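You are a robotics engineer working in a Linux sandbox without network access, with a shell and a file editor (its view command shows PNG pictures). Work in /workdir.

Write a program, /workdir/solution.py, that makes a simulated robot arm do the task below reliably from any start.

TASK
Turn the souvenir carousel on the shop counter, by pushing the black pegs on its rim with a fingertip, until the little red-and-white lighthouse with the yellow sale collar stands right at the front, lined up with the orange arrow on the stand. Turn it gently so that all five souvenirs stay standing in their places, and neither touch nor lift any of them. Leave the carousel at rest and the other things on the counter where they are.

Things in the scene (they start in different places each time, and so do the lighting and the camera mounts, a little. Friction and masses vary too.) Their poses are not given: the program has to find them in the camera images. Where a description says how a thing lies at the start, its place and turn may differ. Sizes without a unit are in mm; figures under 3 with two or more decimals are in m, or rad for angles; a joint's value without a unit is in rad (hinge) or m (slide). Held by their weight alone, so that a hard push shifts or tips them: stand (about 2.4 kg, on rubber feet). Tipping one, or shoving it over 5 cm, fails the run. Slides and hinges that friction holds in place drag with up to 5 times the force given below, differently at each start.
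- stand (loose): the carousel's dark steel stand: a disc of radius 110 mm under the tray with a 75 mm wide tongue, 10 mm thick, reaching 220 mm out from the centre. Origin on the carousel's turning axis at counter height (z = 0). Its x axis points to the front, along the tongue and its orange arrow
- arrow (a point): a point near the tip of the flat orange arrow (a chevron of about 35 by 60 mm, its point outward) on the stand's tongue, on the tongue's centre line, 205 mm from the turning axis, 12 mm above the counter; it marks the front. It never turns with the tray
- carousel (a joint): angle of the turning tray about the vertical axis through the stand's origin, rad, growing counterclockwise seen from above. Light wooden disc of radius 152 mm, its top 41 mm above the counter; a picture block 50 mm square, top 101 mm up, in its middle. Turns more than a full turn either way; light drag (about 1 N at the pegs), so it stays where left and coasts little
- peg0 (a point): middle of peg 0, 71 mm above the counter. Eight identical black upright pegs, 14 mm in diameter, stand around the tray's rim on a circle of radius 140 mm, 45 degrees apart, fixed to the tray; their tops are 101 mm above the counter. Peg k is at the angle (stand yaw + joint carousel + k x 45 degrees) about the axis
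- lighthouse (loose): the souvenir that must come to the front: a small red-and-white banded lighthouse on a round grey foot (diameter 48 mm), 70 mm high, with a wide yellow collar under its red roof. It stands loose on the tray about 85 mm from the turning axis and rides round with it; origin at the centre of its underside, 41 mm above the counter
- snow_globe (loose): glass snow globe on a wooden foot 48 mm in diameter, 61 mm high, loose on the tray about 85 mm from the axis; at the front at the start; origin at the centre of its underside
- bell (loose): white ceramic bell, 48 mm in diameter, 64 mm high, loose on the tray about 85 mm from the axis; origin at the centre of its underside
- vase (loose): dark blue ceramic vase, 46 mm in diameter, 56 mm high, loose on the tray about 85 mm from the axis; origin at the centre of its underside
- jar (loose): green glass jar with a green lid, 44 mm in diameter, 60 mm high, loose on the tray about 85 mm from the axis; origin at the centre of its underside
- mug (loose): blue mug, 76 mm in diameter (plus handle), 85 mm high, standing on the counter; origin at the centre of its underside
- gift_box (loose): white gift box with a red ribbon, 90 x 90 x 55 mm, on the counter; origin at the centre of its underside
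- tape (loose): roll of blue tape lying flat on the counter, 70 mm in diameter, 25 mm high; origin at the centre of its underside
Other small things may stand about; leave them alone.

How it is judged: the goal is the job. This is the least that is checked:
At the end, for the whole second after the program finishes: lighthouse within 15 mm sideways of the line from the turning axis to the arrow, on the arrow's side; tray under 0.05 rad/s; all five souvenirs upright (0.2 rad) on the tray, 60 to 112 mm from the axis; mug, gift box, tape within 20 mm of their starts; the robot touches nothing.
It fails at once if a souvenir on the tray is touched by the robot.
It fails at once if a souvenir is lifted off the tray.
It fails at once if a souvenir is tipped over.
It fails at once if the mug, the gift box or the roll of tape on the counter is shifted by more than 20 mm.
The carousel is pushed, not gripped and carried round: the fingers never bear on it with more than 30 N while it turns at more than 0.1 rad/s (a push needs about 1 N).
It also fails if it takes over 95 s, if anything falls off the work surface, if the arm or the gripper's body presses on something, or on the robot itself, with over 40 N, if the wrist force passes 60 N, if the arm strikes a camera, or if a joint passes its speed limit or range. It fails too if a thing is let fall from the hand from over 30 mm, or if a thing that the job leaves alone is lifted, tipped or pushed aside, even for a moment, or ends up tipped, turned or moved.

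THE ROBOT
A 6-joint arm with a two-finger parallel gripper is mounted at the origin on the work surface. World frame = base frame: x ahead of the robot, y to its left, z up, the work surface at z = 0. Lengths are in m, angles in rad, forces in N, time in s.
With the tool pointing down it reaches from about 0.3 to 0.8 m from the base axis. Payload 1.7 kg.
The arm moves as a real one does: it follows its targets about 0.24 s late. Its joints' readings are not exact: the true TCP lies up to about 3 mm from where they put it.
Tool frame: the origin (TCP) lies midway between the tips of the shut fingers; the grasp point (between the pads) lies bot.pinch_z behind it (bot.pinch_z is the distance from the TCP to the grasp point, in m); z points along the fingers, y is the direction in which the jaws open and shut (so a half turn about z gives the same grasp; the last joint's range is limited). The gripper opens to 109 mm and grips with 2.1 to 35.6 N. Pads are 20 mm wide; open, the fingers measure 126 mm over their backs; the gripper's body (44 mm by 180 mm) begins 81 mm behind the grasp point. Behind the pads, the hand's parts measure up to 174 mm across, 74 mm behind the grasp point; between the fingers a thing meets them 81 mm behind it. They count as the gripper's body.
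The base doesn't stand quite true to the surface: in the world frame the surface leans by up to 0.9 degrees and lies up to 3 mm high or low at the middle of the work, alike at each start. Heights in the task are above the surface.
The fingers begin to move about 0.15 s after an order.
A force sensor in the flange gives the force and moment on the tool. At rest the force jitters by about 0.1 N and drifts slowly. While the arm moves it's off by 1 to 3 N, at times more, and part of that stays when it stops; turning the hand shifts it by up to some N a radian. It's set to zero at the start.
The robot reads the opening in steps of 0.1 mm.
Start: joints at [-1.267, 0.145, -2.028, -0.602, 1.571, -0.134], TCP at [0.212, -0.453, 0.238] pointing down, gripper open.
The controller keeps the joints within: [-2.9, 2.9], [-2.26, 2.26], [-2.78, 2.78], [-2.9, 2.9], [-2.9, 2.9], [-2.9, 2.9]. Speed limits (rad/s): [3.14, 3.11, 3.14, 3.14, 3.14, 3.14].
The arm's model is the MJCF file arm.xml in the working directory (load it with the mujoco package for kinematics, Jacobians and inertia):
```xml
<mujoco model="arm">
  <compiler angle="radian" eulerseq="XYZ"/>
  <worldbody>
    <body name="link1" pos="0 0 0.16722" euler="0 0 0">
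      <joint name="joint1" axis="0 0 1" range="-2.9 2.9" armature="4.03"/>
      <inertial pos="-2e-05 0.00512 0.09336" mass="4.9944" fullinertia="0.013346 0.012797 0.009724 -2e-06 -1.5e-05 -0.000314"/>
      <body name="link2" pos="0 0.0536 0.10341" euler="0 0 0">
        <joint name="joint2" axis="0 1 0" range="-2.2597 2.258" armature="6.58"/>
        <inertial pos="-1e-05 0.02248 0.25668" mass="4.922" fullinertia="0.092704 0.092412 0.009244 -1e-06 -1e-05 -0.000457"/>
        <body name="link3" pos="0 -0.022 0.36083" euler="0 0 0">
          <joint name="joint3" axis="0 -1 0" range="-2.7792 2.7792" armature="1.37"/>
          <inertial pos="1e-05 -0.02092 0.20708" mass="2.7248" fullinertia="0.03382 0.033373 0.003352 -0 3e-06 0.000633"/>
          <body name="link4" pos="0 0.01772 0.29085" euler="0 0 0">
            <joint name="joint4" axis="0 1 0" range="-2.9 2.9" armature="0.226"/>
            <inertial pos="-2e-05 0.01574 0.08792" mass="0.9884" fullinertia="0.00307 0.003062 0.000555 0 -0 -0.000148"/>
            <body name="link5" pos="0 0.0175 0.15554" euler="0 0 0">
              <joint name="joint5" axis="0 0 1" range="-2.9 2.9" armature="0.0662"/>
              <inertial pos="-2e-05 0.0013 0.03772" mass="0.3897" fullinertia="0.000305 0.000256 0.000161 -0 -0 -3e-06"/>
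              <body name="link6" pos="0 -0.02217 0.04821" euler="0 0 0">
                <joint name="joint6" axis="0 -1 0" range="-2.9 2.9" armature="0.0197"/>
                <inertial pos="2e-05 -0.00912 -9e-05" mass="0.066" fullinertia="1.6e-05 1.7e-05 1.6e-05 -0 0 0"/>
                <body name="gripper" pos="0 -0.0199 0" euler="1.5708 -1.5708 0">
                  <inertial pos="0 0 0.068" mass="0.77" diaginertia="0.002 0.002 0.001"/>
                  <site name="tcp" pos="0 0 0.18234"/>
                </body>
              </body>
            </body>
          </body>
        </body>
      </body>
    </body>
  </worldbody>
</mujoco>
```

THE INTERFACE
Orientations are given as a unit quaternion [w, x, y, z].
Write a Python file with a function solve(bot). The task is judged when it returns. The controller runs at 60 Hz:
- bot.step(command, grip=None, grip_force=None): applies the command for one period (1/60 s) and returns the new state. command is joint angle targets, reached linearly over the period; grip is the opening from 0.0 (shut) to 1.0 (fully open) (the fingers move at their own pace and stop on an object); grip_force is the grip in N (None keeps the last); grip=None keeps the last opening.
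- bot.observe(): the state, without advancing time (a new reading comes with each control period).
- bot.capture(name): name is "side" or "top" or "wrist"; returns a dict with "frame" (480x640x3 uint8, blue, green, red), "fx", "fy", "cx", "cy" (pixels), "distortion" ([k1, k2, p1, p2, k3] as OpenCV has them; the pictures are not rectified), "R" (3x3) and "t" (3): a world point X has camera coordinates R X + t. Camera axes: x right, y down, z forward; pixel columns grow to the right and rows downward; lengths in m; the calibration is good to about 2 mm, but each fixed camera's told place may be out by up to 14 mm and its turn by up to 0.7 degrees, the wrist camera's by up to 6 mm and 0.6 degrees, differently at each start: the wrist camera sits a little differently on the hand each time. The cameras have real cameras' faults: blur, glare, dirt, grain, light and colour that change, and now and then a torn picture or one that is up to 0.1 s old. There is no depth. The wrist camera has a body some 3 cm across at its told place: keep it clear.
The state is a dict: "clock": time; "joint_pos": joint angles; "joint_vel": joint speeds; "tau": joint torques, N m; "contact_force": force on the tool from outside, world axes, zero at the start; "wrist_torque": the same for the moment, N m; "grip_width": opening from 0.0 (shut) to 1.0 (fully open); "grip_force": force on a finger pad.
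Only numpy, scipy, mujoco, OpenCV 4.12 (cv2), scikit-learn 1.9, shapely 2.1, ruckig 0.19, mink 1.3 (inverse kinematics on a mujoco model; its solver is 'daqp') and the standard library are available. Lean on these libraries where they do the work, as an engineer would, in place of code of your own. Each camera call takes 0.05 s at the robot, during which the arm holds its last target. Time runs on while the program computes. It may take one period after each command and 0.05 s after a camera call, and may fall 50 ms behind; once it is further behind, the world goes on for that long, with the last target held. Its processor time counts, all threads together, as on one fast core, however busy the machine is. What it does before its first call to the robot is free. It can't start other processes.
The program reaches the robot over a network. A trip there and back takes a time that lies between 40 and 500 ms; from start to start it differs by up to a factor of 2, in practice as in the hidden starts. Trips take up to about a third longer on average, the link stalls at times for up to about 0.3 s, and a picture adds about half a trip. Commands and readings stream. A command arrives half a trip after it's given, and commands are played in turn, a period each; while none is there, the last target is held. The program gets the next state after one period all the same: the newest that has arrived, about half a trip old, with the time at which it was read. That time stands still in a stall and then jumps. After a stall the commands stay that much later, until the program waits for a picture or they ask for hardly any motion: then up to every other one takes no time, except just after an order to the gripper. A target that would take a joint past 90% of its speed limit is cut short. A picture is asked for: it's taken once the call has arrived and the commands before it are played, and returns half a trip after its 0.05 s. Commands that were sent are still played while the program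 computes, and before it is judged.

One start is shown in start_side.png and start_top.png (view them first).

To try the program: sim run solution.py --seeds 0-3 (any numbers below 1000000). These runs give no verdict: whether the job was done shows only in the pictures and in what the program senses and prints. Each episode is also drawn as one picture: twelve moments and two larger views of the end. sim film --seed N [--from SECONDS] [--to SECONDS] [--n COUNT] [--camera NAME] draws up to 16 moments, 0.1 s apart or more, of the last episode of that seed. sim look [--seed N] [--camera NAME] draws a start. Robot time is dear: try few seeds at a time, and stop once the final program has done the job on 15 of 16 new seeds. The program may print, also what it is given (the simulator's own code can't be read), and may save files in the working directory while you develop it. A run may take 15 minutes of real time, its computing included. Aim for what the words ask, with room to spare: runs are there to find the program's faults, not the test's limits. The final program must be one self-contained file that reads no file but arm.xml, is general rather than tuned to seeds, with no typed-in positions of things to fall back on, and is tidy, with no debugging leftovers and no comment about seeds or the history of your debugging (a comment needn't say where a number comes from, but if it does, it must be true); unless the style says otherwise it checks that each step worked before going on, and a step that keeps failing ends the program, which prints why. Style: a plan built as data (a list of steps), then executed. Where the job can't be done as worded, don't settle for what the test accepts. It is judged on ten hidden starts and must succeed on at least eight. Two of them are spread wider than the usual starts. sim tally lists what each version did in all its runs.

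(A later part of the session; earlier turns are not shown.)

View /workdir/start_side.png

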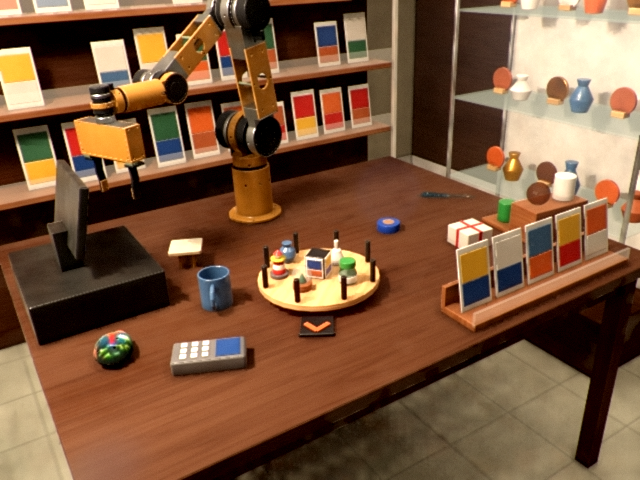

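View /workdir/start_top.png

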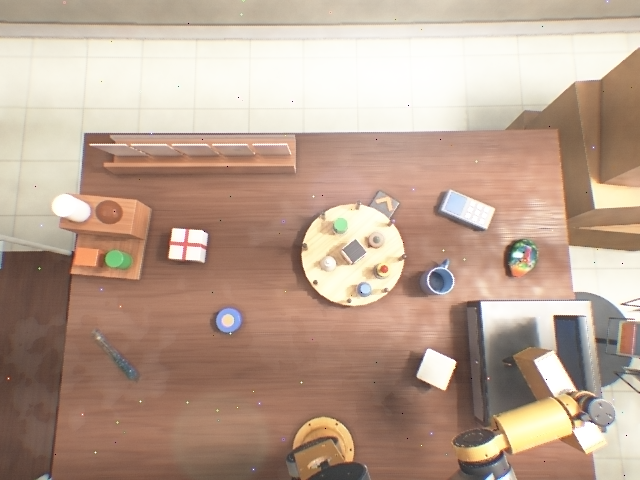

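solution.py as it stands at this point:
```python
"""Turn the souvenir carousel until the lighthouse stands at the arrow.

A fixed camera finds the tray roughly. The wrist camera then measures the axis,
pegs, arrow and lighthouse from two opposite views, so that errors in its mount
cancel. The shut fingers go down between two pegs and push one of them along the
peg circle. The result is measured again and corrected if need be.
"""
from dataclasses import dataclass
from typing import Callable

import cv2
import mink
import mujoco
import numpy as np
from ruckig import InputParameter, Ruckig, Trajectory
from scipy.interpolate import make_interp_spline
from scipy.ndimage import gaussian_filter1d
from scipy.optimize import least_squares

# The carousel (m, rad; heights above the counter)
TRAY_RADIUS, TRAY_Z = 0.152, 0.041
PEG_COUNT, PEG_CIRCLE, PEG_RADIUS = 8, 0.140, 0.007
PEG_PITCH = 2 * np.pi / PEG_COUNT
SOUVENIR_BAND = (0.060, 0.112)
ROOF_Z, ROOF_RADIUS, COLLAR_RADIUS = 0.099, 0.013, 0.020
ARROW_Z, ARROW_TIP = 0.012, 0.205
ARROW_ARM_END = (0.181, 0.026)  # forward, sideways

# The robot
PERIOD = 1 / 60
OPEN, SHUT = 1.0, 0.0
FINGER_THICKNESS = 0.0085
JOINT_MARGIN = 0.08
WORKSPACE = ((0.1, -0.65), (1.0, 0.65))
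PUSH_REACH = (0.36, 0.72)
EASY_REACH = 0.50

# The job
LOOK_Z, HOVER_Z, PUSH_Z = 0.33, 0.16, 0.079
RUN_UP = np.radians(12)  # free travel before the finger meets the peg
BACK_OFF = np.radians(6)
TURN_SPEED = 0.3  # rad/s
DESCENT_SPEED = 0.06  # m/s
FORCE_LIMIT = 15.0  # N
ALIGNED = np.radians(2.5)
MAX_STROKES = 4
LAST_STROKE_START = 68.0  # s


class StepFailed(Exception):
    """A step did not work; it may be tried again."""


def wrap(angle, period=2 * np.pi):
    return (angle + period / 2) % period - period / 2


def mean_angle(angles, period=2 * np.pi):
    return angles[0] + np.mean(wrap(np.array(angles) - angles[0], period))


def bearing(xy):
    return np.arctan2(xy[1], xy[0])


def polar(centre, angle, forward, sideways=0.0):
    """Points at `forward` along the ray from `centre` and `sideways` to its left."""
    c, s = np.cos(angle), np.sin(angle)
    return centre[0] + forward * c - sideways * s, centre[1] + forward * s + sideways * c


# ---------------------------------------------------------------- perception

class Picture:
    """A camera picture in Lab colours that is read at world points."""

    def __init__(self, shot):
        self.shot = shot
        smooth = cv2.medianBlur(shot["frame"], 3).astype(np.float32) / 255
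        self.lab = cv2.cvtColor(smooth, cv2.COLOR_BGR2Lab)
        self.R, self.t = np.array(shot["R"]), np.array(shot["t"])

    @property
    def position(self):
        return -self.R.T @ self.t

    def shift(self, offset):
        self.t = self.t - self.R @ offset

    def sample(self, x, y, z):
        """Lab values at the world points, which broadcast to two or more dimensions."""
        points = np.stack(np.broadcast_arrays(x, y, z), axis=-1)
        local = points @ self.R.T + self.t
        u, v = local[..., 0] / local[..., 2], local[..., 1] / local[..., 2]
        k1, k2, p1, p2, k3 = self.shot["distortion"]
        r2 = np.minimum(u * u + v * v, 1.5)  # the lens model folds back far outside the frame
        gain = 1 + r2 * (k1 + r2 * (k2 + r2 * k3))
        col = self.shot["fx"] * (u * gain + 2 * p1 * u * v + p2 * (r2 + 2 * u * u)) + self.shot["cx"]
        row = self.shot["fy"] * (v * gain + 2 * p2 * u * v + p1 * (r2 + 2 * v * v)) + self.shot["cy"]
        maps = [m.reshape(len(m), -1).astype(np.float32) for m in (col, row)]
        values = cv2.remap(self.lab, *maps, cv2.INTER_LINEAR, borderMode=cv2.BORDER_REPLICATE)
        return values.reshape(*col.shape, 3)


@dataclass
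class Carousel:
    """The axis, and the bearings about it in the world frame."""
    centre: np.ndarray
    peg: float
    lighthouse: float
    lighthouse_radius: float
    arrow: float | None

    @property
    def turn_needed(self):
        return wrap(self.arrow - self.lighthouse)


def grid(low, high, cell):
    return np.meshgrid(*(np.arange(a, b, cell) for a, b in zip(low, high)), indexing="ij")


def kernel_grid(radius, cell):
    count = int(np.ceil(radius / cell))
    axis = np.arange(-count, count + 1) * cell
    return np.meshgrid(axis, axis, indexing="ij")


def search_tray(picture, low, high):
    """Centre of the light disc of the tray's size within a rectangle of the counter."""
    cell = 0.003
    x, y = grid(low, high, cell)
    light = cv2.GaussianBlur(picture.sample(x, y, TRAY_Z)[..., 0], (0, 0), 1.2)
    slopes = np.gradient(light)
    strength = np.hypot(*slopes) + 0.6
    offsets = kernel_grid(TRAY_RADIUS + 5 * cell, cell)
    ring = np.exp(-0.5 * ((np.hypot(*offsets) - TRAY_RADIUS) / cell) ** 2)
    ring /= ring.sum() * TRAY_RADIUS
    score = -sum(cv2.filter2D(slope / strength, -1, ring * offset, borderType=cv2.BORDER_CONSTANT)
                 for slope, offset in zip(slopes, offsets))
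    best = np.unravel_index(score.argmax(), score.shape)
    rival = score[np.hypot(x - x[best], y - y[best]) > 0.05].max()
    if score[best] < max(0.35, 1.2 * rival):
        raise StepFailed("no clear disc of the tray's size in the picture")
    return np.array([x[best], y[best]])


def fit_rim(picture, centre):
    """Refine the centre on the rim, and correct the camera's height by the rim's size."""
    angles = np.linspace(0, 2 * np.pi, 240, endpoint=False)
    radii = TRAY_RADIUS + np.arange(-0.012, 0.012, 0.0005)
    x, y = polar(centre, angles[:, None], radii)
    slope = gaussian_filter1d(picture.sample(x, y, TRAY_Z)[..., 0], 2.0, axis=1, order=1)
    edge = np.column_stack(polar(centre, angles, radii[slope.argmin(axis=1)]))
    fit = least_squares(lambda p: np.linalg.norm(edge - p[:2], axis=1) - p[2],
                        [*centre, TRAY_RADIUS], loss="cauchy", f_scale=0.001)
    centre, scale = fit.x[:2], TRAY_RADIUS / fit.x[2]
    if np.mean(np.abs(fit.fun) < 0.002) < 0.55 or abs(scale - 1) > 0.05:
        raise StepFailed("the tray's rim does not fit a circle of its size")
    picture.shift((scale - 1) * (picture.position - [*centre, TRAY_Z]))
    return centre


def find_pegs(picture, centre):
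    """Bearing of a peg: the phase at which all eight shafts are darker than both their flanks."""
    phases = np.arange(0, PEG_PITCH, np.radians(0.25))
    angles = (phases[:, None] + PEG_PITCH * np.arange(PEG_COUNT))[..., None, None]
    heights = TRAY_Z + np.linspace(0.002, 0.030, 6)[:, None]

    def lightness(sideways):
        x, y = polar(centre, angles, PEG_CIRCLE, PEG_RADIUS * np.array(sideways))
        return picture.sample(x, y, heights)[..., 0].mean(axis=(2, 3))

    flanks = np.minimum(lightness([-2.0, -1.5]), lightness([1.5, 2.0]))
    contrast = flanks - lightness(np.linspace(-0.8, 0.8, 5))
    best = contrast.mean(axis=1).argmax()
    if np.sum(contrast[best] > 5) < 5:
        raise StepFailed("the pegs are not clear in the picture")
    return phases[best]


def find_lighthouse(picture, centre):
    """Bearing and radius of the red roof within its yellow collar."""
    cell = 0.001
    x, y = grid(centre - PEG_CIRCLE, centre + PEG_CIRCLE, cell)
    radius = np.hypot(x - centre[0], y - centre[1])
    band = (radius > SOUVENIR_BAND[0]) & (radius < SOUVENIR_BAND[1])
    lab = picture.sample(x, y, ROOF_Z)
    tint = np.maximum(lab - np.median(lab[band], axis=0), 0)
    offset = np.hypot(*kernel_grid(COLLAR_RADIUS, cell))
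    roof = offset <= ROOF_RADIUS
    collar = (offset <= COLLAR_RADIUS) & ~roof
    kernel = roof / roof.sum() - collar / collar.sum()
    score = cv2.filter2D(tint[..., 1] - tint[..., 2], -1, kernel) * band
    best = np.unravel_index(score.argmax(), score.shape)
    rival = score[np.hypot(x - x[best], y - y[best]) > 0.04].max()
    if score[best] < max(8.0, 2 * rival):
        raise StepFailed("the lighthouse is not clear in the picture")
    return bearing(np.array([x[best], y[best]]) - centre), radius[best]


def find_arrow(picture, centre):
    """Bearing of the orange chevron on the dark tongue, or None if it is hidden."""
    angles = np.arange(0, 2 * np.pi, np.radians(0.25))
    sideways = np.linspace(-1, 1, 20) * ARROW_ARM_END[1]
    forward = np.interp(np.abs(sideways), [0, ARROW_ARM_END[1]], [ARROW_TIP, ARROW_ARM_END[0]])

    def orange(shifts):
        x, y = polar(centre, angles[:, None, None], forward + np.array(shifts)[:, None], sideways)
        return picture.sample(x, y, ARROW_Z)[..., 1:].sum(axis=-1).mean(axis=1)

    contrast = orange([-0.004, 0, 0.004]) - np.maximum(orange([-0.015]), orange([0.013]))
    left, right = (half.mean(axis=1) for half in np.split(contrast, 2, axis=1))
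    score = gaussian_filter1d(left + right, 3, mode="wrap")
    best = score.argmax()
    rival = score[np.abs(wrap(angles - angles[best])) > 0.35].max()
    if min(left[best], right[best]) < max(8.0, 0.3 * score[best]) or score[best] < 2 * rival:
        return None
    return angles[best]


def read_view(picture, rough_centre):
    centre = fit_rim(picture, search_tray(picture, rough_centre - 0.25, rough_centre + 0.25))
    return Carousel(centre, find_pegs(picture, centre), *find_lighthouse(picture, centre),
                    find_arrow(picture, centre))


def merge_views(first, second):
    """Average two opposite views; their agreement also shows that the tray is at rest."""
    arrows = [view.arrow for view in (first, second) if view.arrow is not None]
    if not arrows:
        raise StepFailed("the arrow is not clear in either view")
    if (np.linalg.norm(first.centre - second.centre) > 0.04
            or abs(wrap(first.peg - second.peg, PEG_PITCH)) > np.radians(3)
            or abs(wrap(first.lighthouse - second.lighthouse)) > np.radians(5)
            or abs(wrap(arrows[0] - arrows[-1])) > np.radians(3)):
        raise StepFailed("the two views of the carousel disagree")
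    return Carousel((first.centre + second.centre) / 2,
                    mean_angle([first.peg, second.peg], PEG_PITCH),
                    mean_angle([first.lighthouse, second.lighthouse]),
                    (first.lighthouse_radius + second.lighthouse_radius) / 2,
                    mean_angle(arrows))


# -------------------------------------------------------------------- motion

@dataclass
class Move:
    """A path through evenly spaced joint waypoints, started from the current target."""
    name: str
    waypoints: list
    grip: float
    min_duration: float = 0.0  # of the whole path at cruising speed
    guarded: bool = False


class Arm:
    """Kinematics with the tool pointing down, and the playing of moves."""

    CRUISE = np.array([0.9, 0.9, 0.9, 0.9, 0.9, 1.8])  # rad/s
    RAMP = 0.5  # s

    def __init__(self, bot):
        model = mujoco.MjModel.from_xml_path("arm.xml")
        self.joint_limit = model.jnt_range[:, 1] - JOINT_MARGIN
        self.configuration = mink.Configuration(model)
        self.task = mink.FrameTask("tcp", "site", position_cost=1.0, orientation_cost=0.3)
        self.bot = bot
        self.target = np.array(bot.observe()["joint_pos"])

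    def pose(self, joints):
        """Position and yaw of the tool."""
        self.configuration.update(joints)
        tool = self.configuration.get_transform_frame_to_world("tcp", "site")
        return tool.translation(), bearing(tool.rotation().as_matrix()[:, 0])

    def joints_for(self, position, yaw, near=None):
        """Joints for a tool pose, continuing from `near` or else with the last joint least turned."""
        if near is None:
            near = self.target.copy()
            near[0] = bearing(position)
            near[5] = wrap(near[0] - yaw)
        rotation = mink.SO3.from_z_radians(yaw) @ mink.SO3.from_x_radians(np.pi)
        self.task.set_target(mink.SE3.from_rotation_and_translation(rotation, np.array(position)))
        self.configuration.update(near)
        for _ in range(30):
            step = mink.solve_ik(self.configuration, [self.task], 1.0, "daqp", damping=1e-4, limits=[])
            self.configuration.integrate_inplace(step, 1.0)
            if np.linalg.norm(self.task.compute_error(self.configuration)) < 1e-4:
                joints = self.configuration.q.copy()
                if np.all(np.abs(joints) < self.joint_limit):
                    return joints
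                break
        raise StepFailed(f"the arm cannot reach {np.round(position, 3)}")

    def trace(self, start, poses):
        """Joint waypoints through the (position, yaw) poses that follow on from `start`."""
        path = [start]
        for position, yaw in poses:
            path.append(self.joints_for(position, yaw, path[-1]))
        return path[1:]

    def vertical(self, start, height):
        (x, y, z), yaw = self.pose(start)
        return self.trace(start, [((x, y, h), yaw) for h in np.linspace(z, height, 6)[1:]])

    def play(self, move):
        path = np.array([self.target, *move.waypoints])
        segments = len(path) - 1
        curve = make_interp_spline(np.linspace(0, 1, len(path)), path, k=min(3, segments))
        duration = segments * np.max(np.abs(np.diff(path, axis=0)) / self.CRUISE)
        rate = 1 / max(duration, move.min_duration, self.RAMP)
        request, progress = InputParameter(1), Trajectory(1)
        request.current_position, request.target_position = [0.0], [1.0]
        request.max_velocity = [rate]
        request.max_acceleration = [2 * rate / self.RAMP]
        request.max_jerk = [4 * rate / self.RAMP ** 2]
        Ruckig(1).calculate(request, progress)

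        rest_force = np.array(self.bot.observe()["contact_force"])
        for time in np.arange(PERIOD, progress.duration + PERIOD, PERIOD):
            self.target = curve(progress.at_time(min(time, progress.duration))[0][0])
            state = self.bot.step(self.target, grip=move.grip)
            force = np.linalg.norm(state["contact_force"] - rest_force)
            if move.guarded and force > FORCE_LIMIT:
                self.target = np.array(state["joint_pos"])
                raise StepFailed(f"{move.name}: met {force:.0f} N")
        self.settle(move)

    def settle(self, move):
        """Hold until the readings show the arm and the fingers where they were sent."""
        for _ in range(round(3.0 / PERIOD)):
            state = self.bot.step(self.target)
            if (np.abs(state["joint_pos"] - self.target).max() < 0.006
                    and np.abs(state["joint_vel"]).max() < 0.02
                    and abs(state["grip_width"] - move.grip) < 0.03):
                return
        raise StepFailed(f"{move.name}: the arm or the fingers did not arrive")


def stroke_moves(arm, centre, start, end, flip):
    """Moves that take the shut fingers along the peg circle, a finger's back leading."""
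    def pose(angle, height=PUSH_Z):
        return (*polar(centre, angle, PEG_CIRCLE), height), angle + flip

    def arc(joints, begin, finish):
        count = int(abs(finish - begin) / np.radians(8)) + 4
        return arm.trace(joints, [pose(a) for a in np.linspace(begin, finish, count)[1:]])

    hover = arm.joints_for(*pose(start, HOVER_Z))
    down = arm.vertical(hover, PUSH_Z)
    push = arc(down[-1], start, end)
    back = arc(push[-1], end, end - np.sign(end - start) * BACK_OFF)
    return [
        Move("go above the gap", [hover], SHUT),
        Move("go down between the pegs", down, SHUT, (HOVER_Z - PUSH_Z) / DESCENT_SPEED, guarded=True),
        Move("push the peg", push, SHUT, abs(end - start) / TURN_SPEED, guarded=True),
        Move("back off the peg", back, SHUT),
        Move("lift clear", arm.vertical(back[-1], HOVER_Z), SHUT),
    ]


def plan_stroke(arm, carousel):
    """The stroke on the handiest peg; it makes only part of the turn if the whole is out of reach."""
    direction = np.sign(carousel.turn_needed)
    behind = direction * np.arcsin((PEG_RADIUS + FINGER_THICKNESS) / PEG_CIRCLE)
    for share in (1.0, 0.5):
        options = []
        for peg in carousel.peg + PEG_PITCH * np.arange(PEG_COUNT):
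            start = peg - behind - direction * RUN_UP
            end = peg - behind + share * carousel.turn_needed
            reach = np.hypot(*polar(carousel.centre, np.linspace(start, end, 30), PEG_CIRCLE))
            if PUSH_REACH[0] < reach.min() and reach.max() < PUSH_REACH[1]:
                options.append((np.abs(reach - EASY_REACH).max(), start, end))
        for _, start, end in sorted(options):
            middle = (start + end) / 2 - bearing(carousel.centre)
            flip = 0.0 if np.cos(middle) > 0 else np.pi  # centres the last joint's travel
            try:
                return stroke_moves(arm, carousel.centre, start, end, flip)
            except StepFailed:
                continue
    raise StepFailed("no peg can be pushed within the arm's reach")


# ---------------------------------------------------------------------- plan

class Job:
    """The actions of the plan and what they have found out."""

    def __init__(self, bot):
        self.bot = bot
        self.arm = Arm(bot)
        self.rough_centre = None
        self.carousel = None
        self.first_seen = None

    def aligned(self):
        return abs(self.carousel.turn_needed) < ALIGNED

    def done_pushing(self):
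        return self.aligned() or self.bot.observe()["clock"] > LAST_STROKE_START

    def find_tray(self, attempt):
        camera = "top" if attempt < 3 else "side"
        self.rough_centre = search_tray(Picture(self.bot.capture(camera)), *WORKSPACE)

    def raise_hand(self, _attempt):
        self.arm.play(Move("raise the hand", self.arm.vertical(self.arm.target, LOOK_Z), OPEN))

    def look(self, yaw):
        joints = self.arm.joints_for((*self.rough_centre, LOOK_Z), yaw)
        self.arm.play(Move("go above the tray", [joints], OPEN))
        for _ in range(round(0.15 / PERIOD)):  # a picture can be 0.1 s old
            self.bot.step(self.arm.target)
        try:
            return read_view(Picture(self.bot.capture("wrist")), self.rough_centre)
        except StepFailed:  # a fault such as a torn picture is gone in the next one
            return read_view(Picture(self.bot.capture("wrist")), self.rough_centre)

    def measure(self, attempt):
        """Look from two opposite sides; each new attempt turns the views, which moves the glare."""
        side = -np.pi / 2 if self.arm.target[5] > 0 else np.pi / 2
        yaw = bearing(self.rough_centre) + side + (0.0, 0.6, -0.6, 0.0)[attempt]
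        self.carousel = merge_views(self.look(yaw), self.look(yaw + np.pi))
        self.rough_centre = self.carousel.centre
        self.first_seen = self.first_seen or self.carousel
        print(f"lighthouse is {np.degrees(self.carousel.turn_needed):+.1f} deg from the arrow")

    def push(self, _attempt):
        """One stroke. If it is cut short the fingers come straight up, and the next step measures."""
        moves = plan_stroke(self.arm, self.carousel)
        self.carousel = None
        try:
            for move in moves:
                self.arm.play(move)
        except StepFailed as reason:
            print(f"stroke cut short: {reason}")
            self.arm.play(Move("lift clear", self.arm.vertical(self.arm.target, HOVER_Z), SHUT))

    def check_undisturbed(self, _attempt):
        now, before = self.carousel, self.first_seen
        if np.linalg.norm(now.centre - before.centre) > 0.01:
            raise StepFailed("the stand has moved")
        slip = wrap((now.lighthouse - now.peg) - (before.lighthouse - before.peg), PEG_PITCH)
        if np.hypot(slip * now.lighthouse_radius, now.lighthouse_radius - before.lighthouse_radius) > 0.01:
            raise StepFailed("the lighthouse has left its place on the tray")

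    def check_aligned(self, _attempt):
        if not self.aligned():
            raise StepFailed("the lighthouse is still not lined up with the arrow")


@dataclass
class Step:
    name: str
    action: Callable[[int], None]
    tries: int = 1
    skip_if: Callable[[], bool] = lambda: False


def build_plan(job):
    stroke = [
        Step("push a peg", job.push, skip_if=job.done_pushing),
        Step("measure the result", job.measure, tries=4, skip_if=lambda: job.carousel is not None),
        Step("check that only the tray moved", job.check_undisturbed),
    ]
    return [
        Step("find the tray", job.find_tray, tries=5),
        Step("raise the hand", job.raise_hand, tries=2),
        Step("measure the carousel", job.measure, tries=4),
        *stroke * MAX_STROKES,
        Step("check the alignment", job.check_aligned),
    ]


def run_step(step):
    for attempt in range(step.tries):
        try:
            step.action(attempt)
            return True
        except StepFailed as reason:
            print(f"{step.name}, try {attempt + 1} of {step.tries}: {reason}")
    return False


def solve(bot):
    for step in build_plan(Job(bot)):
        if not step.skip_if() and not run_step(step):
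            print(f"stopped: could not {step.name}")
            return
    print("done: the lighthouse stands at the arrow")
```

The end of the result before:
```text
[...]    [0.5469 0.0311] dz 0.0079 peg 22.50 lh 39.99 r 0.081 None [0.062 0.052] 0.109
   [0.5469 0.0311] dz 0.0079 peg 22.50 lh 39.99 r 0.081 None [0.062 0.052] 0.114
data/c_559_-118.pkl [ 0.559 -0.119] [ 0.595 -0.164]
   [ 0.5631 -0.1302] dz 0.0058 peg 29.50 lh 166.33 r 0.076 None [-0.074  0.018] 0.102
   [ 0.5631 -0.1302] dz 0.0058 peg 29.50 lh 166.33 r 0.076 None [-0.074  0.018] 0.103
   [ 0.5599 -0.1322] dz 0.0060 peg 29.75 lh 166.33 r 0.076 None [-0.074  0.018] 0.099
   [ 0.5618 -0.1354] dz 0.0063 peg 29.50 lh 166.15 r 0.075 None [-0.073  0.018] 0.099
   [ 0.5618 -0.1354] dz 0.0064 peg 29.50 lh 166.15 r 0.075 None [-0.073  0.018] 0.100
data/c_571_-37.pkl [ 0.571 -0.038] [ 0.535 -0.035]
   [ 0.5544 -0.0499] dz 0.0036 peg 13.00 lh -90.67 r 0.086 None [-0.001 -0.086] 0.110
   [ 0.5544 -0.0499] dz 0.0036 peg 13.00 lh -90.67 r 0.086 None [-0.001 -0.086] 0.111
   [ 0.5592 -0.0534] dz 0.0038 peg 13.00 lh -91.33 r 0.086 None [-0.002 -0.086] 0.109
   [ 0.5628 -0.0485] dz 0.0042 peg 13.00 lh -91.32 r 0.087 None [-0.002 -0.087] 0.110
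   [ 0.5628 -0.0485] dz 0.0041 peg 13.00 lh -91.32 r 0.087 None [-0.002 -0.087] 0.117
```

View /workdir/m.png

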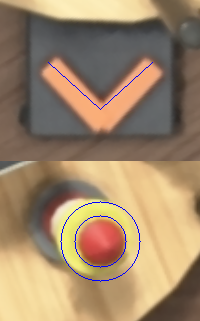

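```bash
cd /workdir; python - <<'E'
s=open('solution.py').read()
s=s.replace("""ARROW_Z, ARROW_TIP = 0.012, 0.205
ARROW_ARM_END = (0.181, 0.026)  # forward, sideways""","""ARROW_Z = 0.012
ARROW_TIP, ARROW_ARM_END = 0.209, (0.185, 0.024)  # the chevron's mid-line: forward, sideways""")
s=s.replace("np.maximum(orange([-0.015]), orange([0.013]))","np.maximum(orange([-0.014]), orange([0.014]))")
open('solution.py','w').write(s)
E
python off.py
cat > stress.py <<'E'
from solution import *
import pickle,glob,collections
rng=np.random.default_rng(0)
def deg(f,kind):
    f=f.astype(np.float32)
    if kind=='blur': f=cv2.GaussianBlur(f,(0,0),3)
    if kind=='noise': f=f+rng.normal(0,22,f.shape)
    if kind=='over': f=f*1.7
    if kind=='dark': f=f*.35+rng.normal(0,5,f.shape)
    if kind=='veil': f=f*.4+150
    if kind=='glare':
        y,x=np.mgrid[:480,:640]; f=f+190*np.exp(-((x-rng.uniform(120,520))**2+(y-rng.uniform(60,340))**2)/2/110**2)[...,None]
    if kind=='warm': f=f*[.7,.95,1.2]
    if kind=='cold': f=f*[1.3,1,.8]
    if kind=='tear': r=rng.integers(80,330); f[r:]=np.roll(f[r:],rng.integers(5,25),1)
    return np.clip(f,0,255).astype(np.uint8)
for kind in 'blur noise over dark veil glare warm cold tear'.split():
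    E=[];F=collections.Counter()
    for f in sorted(glob.glob('data/c_*')):
        d=pickle.load(open(f,'rb')); c=search_tray(Picture(d[0]),*WORKSPACE)
        for i in (2,3,6,7):
            r=read_view(Picture(d[i]),c)
            try: v=read_view(Picture({**d[i],'frame':deg(d[i]['frame'],kind)}),c)
            except StepFailed as e: F[str(e)]+=1; continue
            if v.arrow is None: F['arrow']+=1
            E.append([1e3*np.linalg.norm(v.centre-r.centre),*np.degrees([wrap(v.peg-r.peg,PEG_PITCH),wrap(v.lighthouse-r.lighthouse),wrap(v.arrow-r.arrow) if v.arrow is not None and r.arrow is not None else 0])])
    print(kind,np.abs(E).max(0).round(1) if E else None,dict(F))
class B:
    def observe(s): return {'joint_pos':[0,0.05,-1.8,-0.3,1.571,1.57]}
import time
a=Arm(B()); res=collections.Counter(); T=0
for _ in range(150):
    c=rng.uniform([.44,-.25],[.64,.25]); turn=rng.uniform(-np.pi,np.pi); t=time.time()
    try: m=plan_stroke(a,Carousel(c,rng.uniform(0,1),0,.085,turn))
    except StepFailed: res['fail']+=1; print(c,turn); continue
    T=max(T,time.time()-t)
    full=abs(m[2].min_duration*TURN_SPEED-RUN_UP-abs(turn))<1e-3
    res[full]+=1
    if not full: print(c.round(2),round(np.degrees(turn)))
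print(res,T)
E
python stress.py
```

```text
data/c_493_196.pkl [0.493 0.196] [0.496 0.166]
   [0.4954 0.1891] dz 0.0008 peg 14.00 lh 111.54 r 0.082 337.5 [-0.03   0.076] 0.096
   [0.4955 0.1891] dz 0.0008 peg 14.25 lh 111.80 r 0.081 337.5 [-0.03   0.075] 0.071
   [0.4926 0.1917] dz 0.0011 peg 14.50 lh 111.80 r 0.081 None [-0.03   0.075] 0.089
   [0.4901 0.1889] dz 0.0015 peg 14.50 lh 111.54 r 0.082 337.75 [-0.03   0.076] 0.075
   [0.4901 0.1889] dz 0.0015 peg 14.50 lh 111.54 r 0.082 337.5 [-0.03   0.076] 0.086
data/c_520_16.pkl [0.52  0.016] [0.505 0.004]
   [0.5038 0.0094] dz 0.0042 peg 5.50 lh -115.06 r 0.085 18.75 [-0.036 -0.077] 0.085
   [0.5038 0.0094] dz 0.0043 peg 5.50 lh -115.06 r 0.085 18.75 [-0.036 -0.077] 0.088
   [0.5074 0.0081] dz 0.0045 peg 5.75 lh -115.06 r 0.085 19.0 [-0.036 -0.077] 0.095
   [0.5088 0.0118] dz 0.0047 peg 5.75 lh -114.78 r 0.086 18.5 [-0.036 -0.078] 0.102
   [0.5088 0.0118] dz 0.0047 peg 5.75 lh -114.78 r 0.086 18.5 [-0.036 -0.078] 0.100
data/c_520_31.pkl [0.52  0.031] no clear disc of the tray's size in the picture
   [0.5287 0.0322] dz 0.0083 peg 25.25 lh -93.77 r 0.091 335.75 [-0.006 -0.091] 0.068
   [0.5287 0.0322] dz 0.0084 peg 25.50 lh -93.77 r 0.091 335.75 [-0.006 -0.091] 0.080
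   [0.5191 0.0345] dz 0.0085 peg 25.50 lh -93.14 r 0.091 335.5 [-0.005 -0.091] 0.074
   [0.5169 0.0249] dz 0.0087 peg 25.25 lh -93.18 r 0.090 335.75 [-0.005 -0.09 ] 0.075
   [0.5169 0.025 ] dz 0.0087 peg 25.25 lh -93.18 r 0.090 335.75 [-0.005 -0.09 ] 0.071
data/c_529_37.pkl [0.529 0.037] [0.538 0.031]
   [0.5388 0.0423] dz 0.0075 peg 22.25 lh 38.99 r 0.081 327.25 [0.063 0.051] 0.085
   [0.5388 0.0423] dz 0.0075 peg 22.25 lh 38.99 r 0.081 327.25 [0.063 0.051] 0.071
   [0.5372 0.0327] dz 0.0078 peg 22.25 lh 40.07 r 0.082 327.25 [0.063 0.053] 0.069
   [0.5469 0.0311] dz 0.0079 peg 22.50 lh 39.99 r 0.081 None [0.062 0.052] 0.077
   [0.5469 0.0311] dz 0.0079 peg 22.50 lh 39.99 r 0.081 None [0.062 0.052] 0.077
data/c_559_-118.pkl [ 0.559 -0.119] [ 0.595 -0.164]
   [ 0.5631 -0.1302] dz 0.0058 peg 29.50 lh 166.33 r 0.076 24.5 [-0.074  0.018] 0.075
   [ 0.5631 -0.1302] dz 0.0058 peg 29.50 lh 166.33 r 0.076 24.5 [-0.074  0.018] 0.085
   [ 0.5599 -0.1322] dz 0.0060 peg 29.75 lh 166.33 r 0.076 None [-0.074  0.018] 0.082
   [ 0.5618 -0.1354] dz 0.0063 peg 29.50 lh 166.15 r 0.075 24.25 [-0.073  0.018] 0.085
   [ 0.5618 -0.1354] dz 0.0064 peg 29.50 lh 166.15 r 0.075 24.5 [-0.073  0.018] 0.089
data/c_571_-37.pkl [ 0.571 -0.038] [ 0.535 -0.035]
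   [ 0.5544 -0.0499] dz 0.0036 peg 13.00 lh -90.67 r 0.086 343.25 [-0.001 -0.086] 0.074
   [ 0.5544 -0.0499] dz 0.0036 peg 13.00 lh -90.67 r 0.086 343.25 [-0.001 -0.086] 0.077
   [ 0.5592 -0.0534] dz 0.0038 peg 13.00 lh -91.33 r 0.086 343.0 [-0.002 -0.086] 0.091
   [ 0.5628 -0.0485] dz 0.0042 peg 13.00 lh -91.32 r 0.087 343.0 [-0.002 -0.087] 0.079
   [ 0.5628 -0.0485] dz 0.0041 peg 13.00 lh -91.32 r 0.087 343.0 [-0.002 -0.087] 0.074
blur [0.2 0.3 0.7 0.3] {'arrow': 2}
noise [0.1 0.3 0.7 0.3] {'arrow': 2}
over [0.4 0.5 2.  0.3] {'arrow': 16, 'the lighthouse is not clear in the picture': 2}
dark [0.1 0.3 0.7 0.3] {'the pegs are not clear in the picture': 5, 'arrow': 2}
veil [0.  0.3 0.  0.3] {'the pegs are not clear in the picture': 6, 'arrow': 2}
glare [0.6 0.5 1.5 0.3] {'the lighthouse is not clear in the picture': 5, 'arrow': 5}
warm [0.1 0.3 0.5 0.3] {'arrow': 2}
cold [0.  0.  0.6 0.3] {'arrow': 2}
tear [23.3  2.5 12.4  0.8] {'arrow': 9, "the tray's rim does not fit a circle of its size": 2, 'the pegs are not clear in the picture': 1}
Counter({np.True_: 150}) 0.037911176681518555
```

```bash
cd /workdir; python - <<'E'
s=open('solution.py').read()
s=s.replace("""        return picture.sample(x, y, ARROW_Z)[..., 1:].sum(axis=-1).mean(axis=1)
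""","""        return picture.sample(x, y, ARROW_Z).mean(axis=1) @ [0.5, 0.5, 1.0]  # light, red, yellow
""")
s=s.replace("contrast[best] > 5) < 5","contrast[best] > 2.5) < 6").replace("max(8.0, 2 * rival)","max(5.0, 2 * rival)")
s=s.replace("LAST_STROKE_START = 68.0","LAST_STROKE_START = 62.0")
a=s.index("        try:\n            return read_view"); b=s.index("    def measure(")
s=s[:a]+'''        views, reason = [], "the pictures from one place disagree"
        for _ in range(3):
            try:
                view = read_view(Picture(self.bot.capture("wrist")), self.rough_centre)
            except StepFailed as failure:
                reason = str(failure)
                continue
            if any(view.repeats(earlier) for earlier in views):
                return view
            views.append(view)
        raise StepFailed(reason)

'''+s[b:]
s=s.replace('''    def look(self, yaw):
''','''    def look(self, yaw):
        """Read the carousel from above. Two pictures must agree, since one may be torn."""
''')
s=s.replace('''        return wrap(self.arrow - self.lighthouse)
''','''        return wrap(self.arrow - self.lighthouse)

    def repeats(self, other):
        return (np.linalg.norm(self.centre - other.centre) < 0.002
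                and abs(wrap(self.lighthouse - other.lighthouse)) < np.radians(2))
''')
open('solution.py','w').write(s)
E
python stress.py
cat > wrap.py <<'E'
# builds dev.py: solution.py plus logging
s=open('solution.py').read()
s+='''
import pickle
_solve=solve
def solve(bot):
    log={'shots':[],'states':[],'moves':[]}
    class B:
        def observe(s): return bot.observe()
        def step(s,c,**k):
            st=bot.step(c,**k); log['states'].append([st['clock'],*st['joint_pos'],*st['contact_force'],*c]); return st
        def capture(s,n):
            c=bot.capture(n); log['shots'].append({**c,'name':n}); return c
    p=Arm.play
    def play(self,m):
        i=len(log['states']); p(self,m); A=np.array(log['states'][i:]); log['moves'].append((m.name,i,len(log['states'])))
        if m.guarded or 'lift' in m.name: print('   %s t=%.1f maxdF=%.1f'%(m.name,A[-1,0],np.linalg.norm(A[:,7:10]-A[0,7:10],axis=1).max()))
    Arm.play=play
    _solve(B()); Arm.play=p
    c=search_tray(Picture(log['shots'][0]),*WORKSPACE)
    pickle.dump(log,open('data/r_%d_%d.pkl'%(c[0]*1000,c[1]*1000),'wb')); print(c)
'''
open('dev.py','w').write(s)
E
python wrap.py; sim run dev.py --seeds 0-2
```

```text
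blur [0.2 0.3 0.7 0.3] {'arrow': 2}
noise [0.1 0.3 0.7 0.3] {'arrow': 2}
over [0.4 0.5 2.  0.3] {'the lighthouse is not clear in the picture': 2, 'arrow': 4}
dark [0.1 0.3 0.7 0.3] {'arrow': 2}
veil [0.  0.3 0.  0. ] {'arrow': 2}
glare [0.6 0.5 1.5 0.3] {'the lighthouse is not clear in the picture': 5, 'arrow': 4}
warm [0.1 0.3 0.5 0.3] {'arrow': 2}
cold [0.  0.  0.6 0.3] {'arrow': 2}
tear [23.3  2.5 12.3  0.8] {'the pegs are not clear in the picture': 6, 'arrow': 5, "the tray's rim does not fit a circle of its size": 2}
Counter({np.True_: 150}) 0.0341496467590332
seed 0: ran (34.97 s)
  peaks (forces smoothed over 0.04 s; joint_speed as a share of its limit): {'wrist_N': 6.29, 'joint_speed': 0.57}
  printed:
    lighthouse is -147.6 deg from the arrow
       go down between the pegs t=13.6 maxdF=1.3
       push the peg t=23.9 maxdF=11.0
       lift clear t=27.1 maxdF=2.3
    lighthouse is +0.9 deg from the arrow
    done: the lighthouse stands at the arrow
    [ 0.529 -0.128]
seed 1: ran (29.68 s, 0.06 s of it while the program computed)
  peaks (forces smoothed over 0.04 s; joint_speed as a share of its limit): {'wrist_N': 5.78, 'joint_speed': 0.57}
  printed:
    lighthouse is -88.6 deg from the arrow
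       go down between the pegs t=12.9 maxdF=1.7
       push the peg t=19.6 maxdF=9.5
       lift clear t=22.4 maxdF=1.3
    lighthouse is +0.1 deg from the arrow
    done: the lighthouse stands at the arrow
    [0.46  0.184]
seed 2: ran (49.83 s, 0.05 s of it while the program computed)
  peaks (forces smoothed over 0.04 s; joint_speed as a share of its limit): {'wrist_N': 1.93, 'joint_speed': 0.57}
  printed:
    lighthouse is +128.3 deg from the arrow
       go down between the pegs t=13.2 maxdF=1.6
       push the peg t=22.5 maxdF=5.9
       lift clear t=25.6 maxdF=1.7
    lighthouse is +2.6 deg from the arrow
       go down between the pegs t=36.7 maxdF=1.3
       push the peg t=38.7 maxdF=4.4
       lift clear t=41.7 maxdF=1.7
    lighthouse is +0.5 deg from the arrow
    done: the lighthouse stands at the arrow
    [ 0.532 -0.11 ]
seed 0 drawn, picture: /workdir/pics/film_10_0.png
seed 1 drawn, picture: /workdir/pics/film_10_1.png
seed 2 drawn, picture: /workdir/pics/film_10_2.png
3 run
```

View /workdir/pics/film_10_0.png

```bash
cd /workdir; cat > plot.py <<'E'
from solution import *
import pickle,glob,sys
rows=[];ims=[]
class B:
    def observe(s): return {'joint_pos':np.zeros(6)}
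arm=Arm(B())
for f in sys.argv[1:]:
    L=pickle.load(open(f,'rb')); A=np.array(L['states'])
    n,i,j=[m for m in L['moves'] if 'push' in m[0]][0]
    im=np.full((300,1280,3),255,np.uint8); 
    F=A[i:j+60,7:10]-A[i,7:10]
    yaw=np.array([arm.pose(q)[1] for q in A[i:j+60,1:7]])
    G=np.c_[F[:,0]*np.cos(yaw)+F[:,1]*np.sin(yaw),-F[:,0]*np.sin(yaw)+F[:,1]*np.cos(yaw),F[:,2]]
    for y in (-10,-5,0,5,10): cv2.line(im,(0,150-y*12),(1280,150-y*12),(200,200,200))
    for k,c in enumerate([(0,0,255),(0,160,0),(255,0,0)]):
        cv2.polylines(im,[np.c_[np.arange(len(G))*1.7,150-G[:,k]*12].astype(np.int32)],False,c)
    W=[s for s in L['shots'] if s['name']=='wrist']
    rows.append(np.hstack([im,*[cv2.resize(w['frame'],(400,300)) for w in (W[0],W[-1])]]))
cv2.imwrite('m.png',np.vstack(rows))
E
python plot.py $(ls -tr data/r_*)
```

View /workdir/m.png

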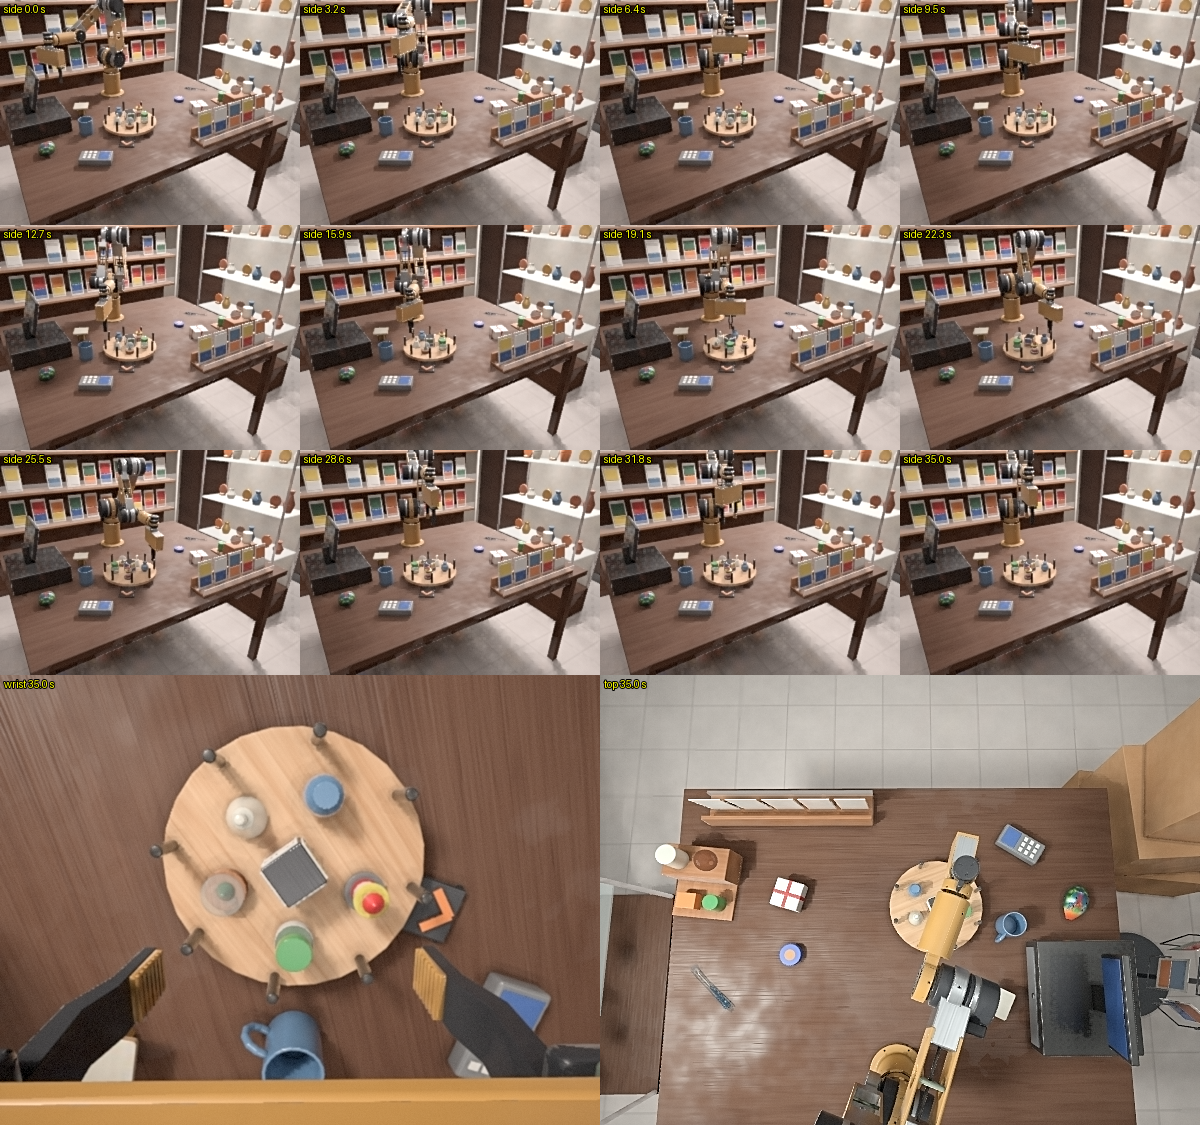

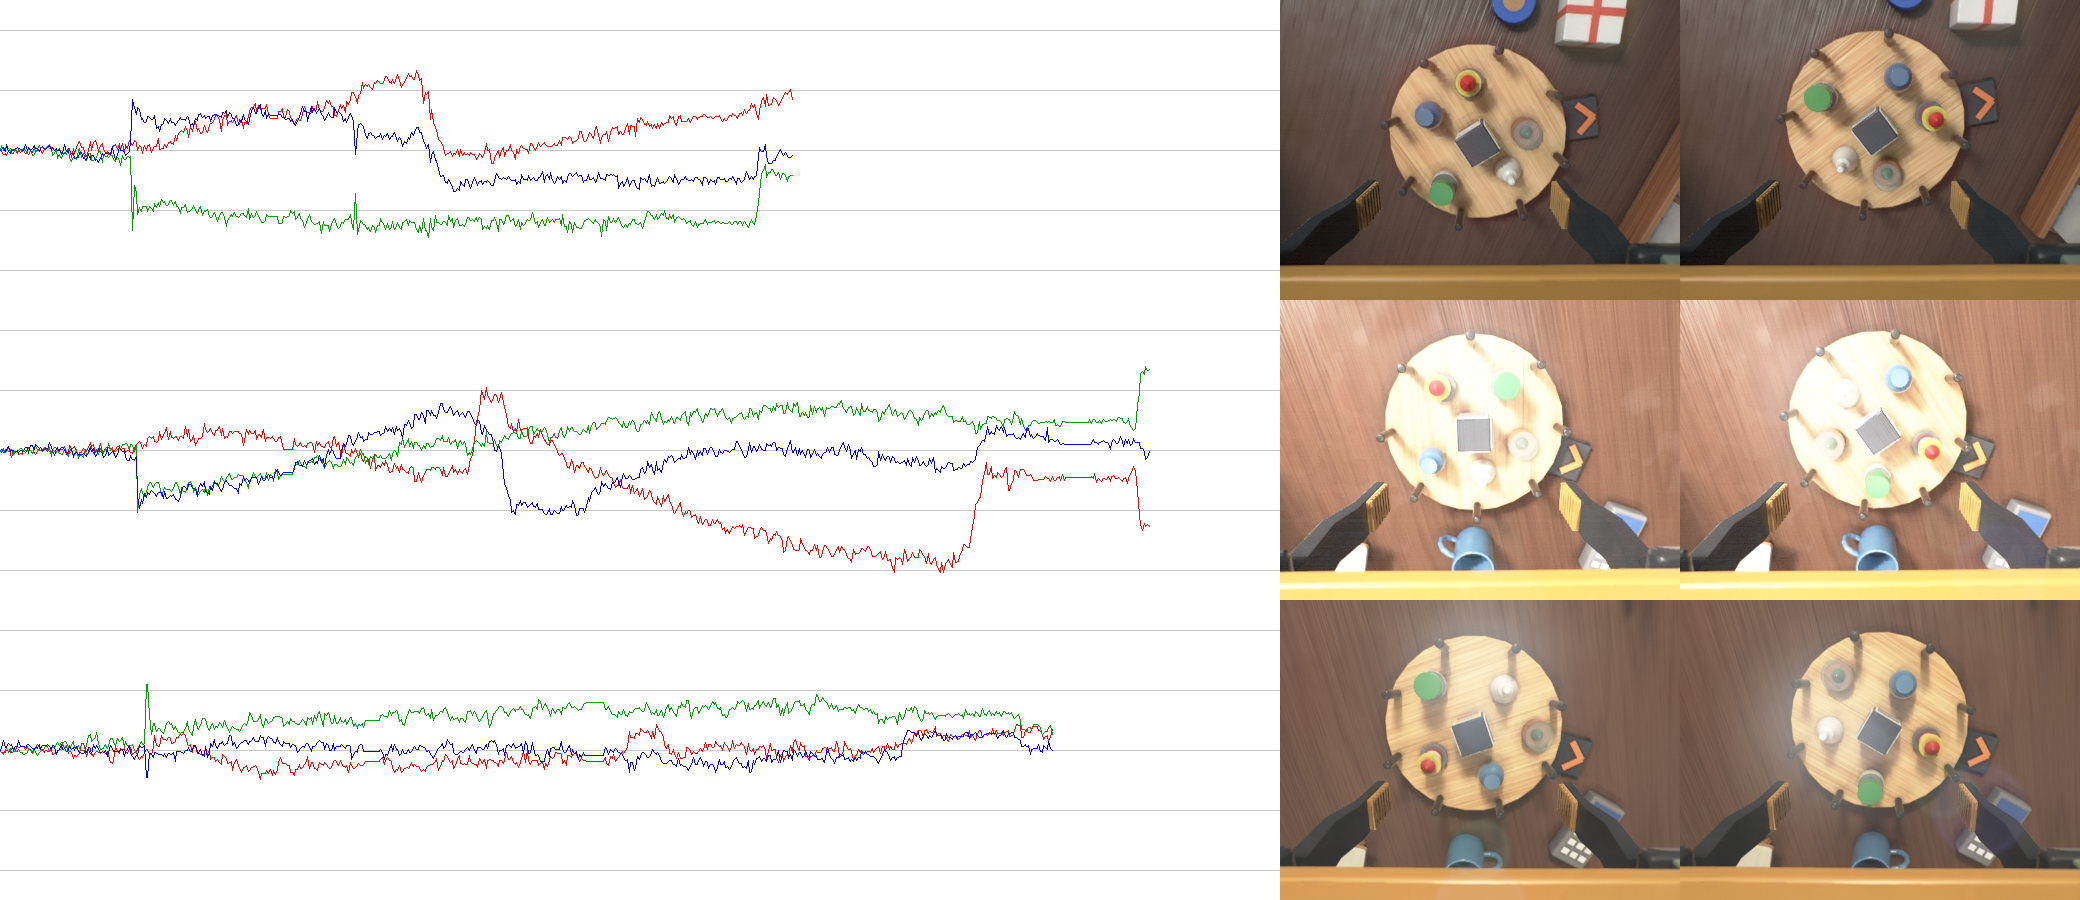

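```bash
cd /workdir; sim film --seed 2 --from 13 --to 23.5 --n 9 --camera wrist; sim film --seed 0 --from 13.5 --to 25 --n 9 --camera wrist; ls -t pics | head -2; cp pics/$(ls -t pics | sed -n 1p) a.png; cp pics/$(ls -t pics | sed -n 2p) b.png
```

View /workdir/b.png

View /workdir/a.png

```text
picture: /workdir/pics/part_0_2.png
picture: /workdir/pics/part_1_0.png
part_1_0.png
part_0_2.png
```

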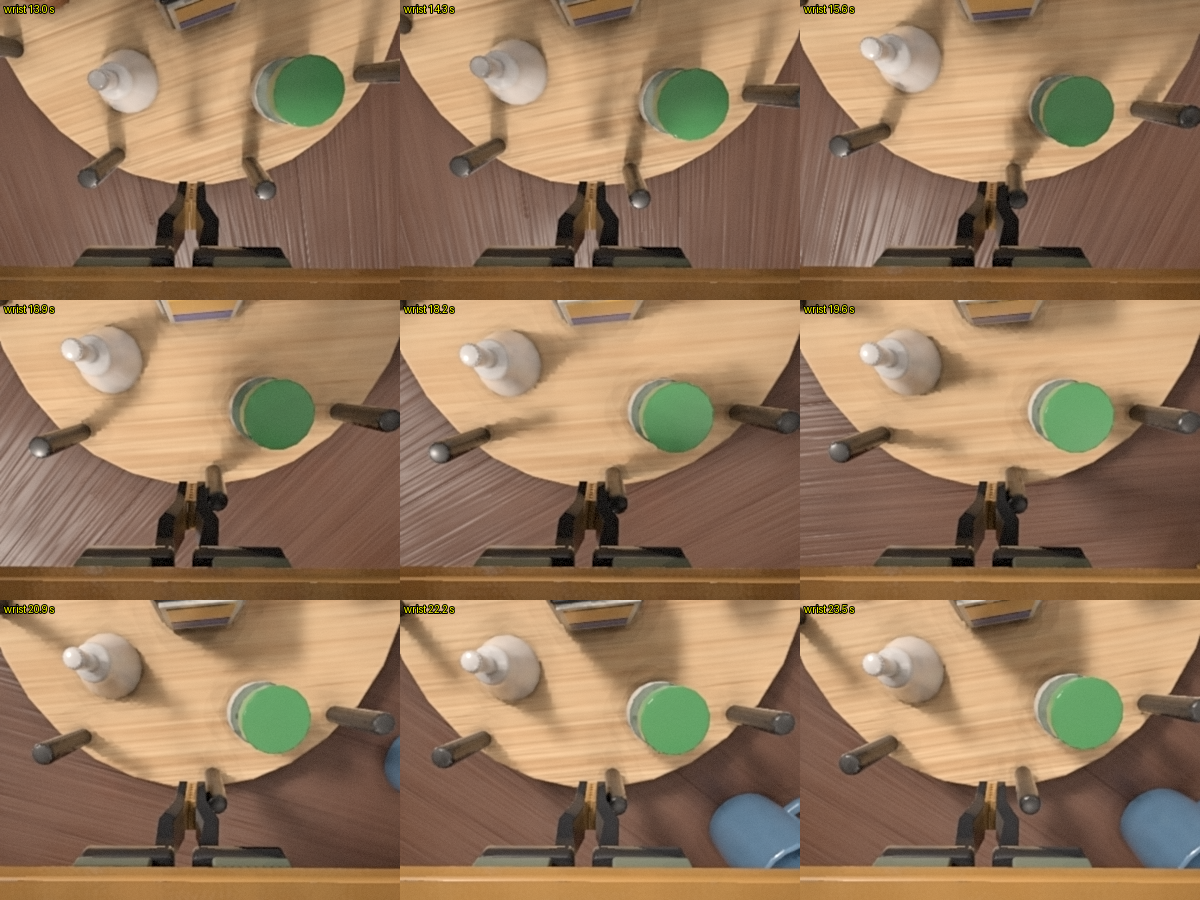

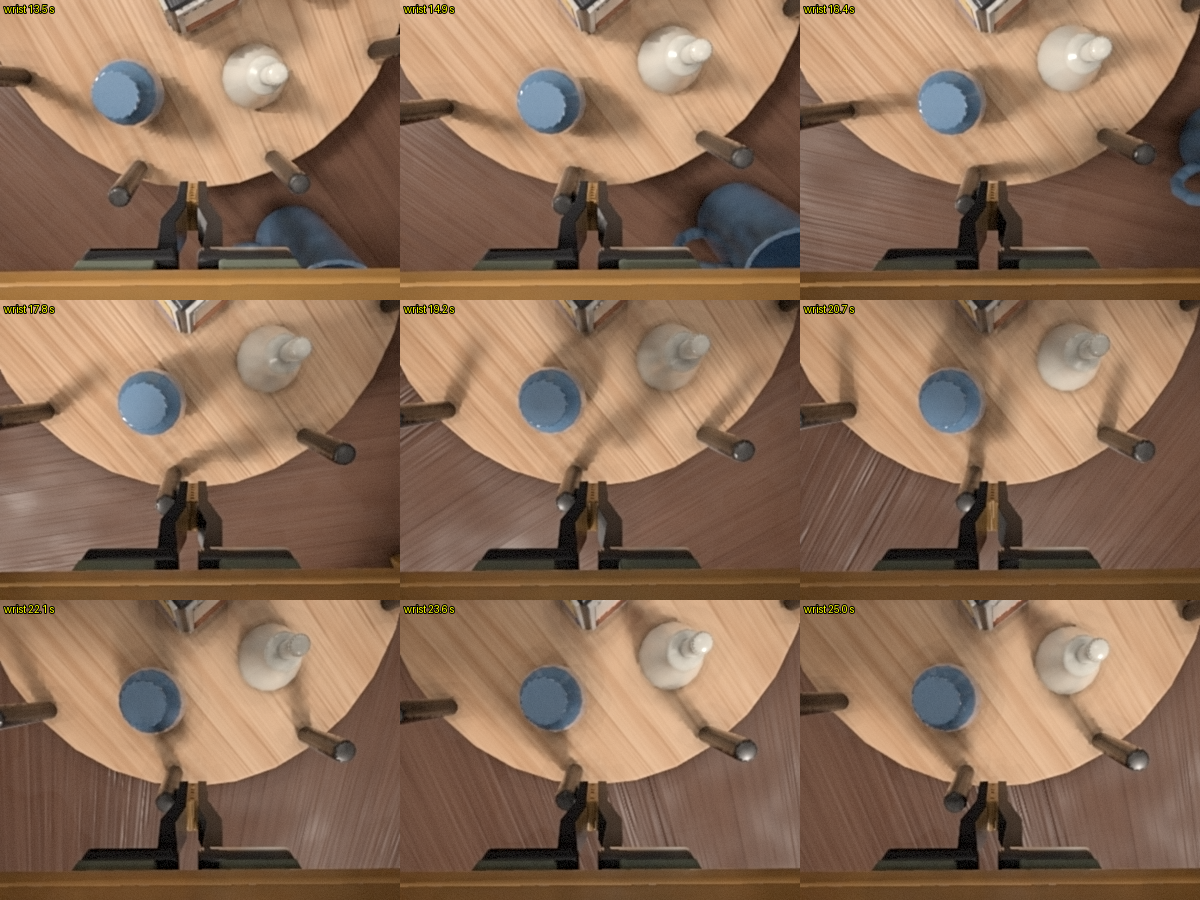

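```bash
cd /workdir; python - <<'E'
s=open('solution.py').read()
s=s.replace('''        rest_force = np.array(self.bot.observe()["contact_force"])
''','''        baseline = np.array(self.bot.observe()["contact_force"])
''').replace('''            force = np.linalg.norm(state["contact_force"] - rest_force)
''','''            baseline += (state["contact_force"] - baseline) * PERIOD / DRIFT_TIME
            force = np.linalg.norm(state["contact_force"] - baseline)
''').replace('''FORCE_LIMIT = 15.0  # N
''','''FORCE_LIMIT = 14.0  # N
DRIFT_TIME = 3.0  # s; slower force changes are taken for sensor drift as the hand turns
''')
open('solution.py','w').write(s)
s+='''
_push=Job.push; n=[0]
def push(self,a):
    global FORCE_LIMIT
    FORCE_LIMIT=2.5 if n[0]==0 else 14.0; n[0]+=1; _push(self,a)
Job.push=push
_m=merge_views; k=[0]
def merge_views(a,b):
    k[0]+=1; r=_m(a,b); print(r)
    if k[0] in (2,3): raise StepFailed('forced')
    return r
'''
open('fault.py','w').write(s)
E
sim run fault.py --seeds 0
```

```text
seed 0: ran (61.9 s)
  peaks (forces smoothed over 0.04 s; joint_speed as a share of its limit): {'wrist_N': 6.58, 'joint_speed': 0.57}
  printed:
    Carousel(centre=array([ 0.52244236, -0.13039582]), peg=np.float64(0.5759586531581287), lighthouse=np.float64(1.993011678362532), lighthouse_radius=np.float64(0.08662056385361795), arrow=np.float64(5.700681669326479))
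    lighthouse is -147.6 deg from the arrow
    stroke cut short: push the peg: met 6 N
    Carousel(centre=array([ 0.52238072, -0.13038512]), peg=np.float64(0.4908738521234052), lighthouse=np.float64(1.899805295087909), lighthouse_radius=np.float64(0.08665388387432255), arrow=np.float64(5.702863330891472))
    measure the result, try 1 of 4: forced
    Carousel(centre=array([ 0.52235352, -0.13039362]), peg=np.float64(0.4930555136883981), lighthouse=np.float64(1.8980136637380776), lighthouse_radius=np.float64(0.08712908167618783), arrow=np.float64(5.700681669326479))
    measure the result, try 2 of 4: forced
    Carousel(centre=array([ 0.52239266, -0.13040796]), peg=np.float64(0.4930555136883981), lighthouse=np.float64(1.899805295087909), lighthouse_radius=np.float64(0.08665388387432252), arrow=np.float64(5.702863330891472))
    lighthouse is -142.1 deg from the arrow
    Carousel(centre=array([ 0.52234757, -0.13032513]), peg=np.float64(0.37742745074377376), lighthouse=np.float64(-0.5849360560646198), lighthouse_radius=np.float64(0.08875418208951671), arrow=np.float64(5.698500007761486))
    lighthouse is +0.0 deg from the arrow
    done: the lighthouse stands at the arrow
seed 0 drawn, picture: /workdir/pics/film_11_0.png
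1 run
```

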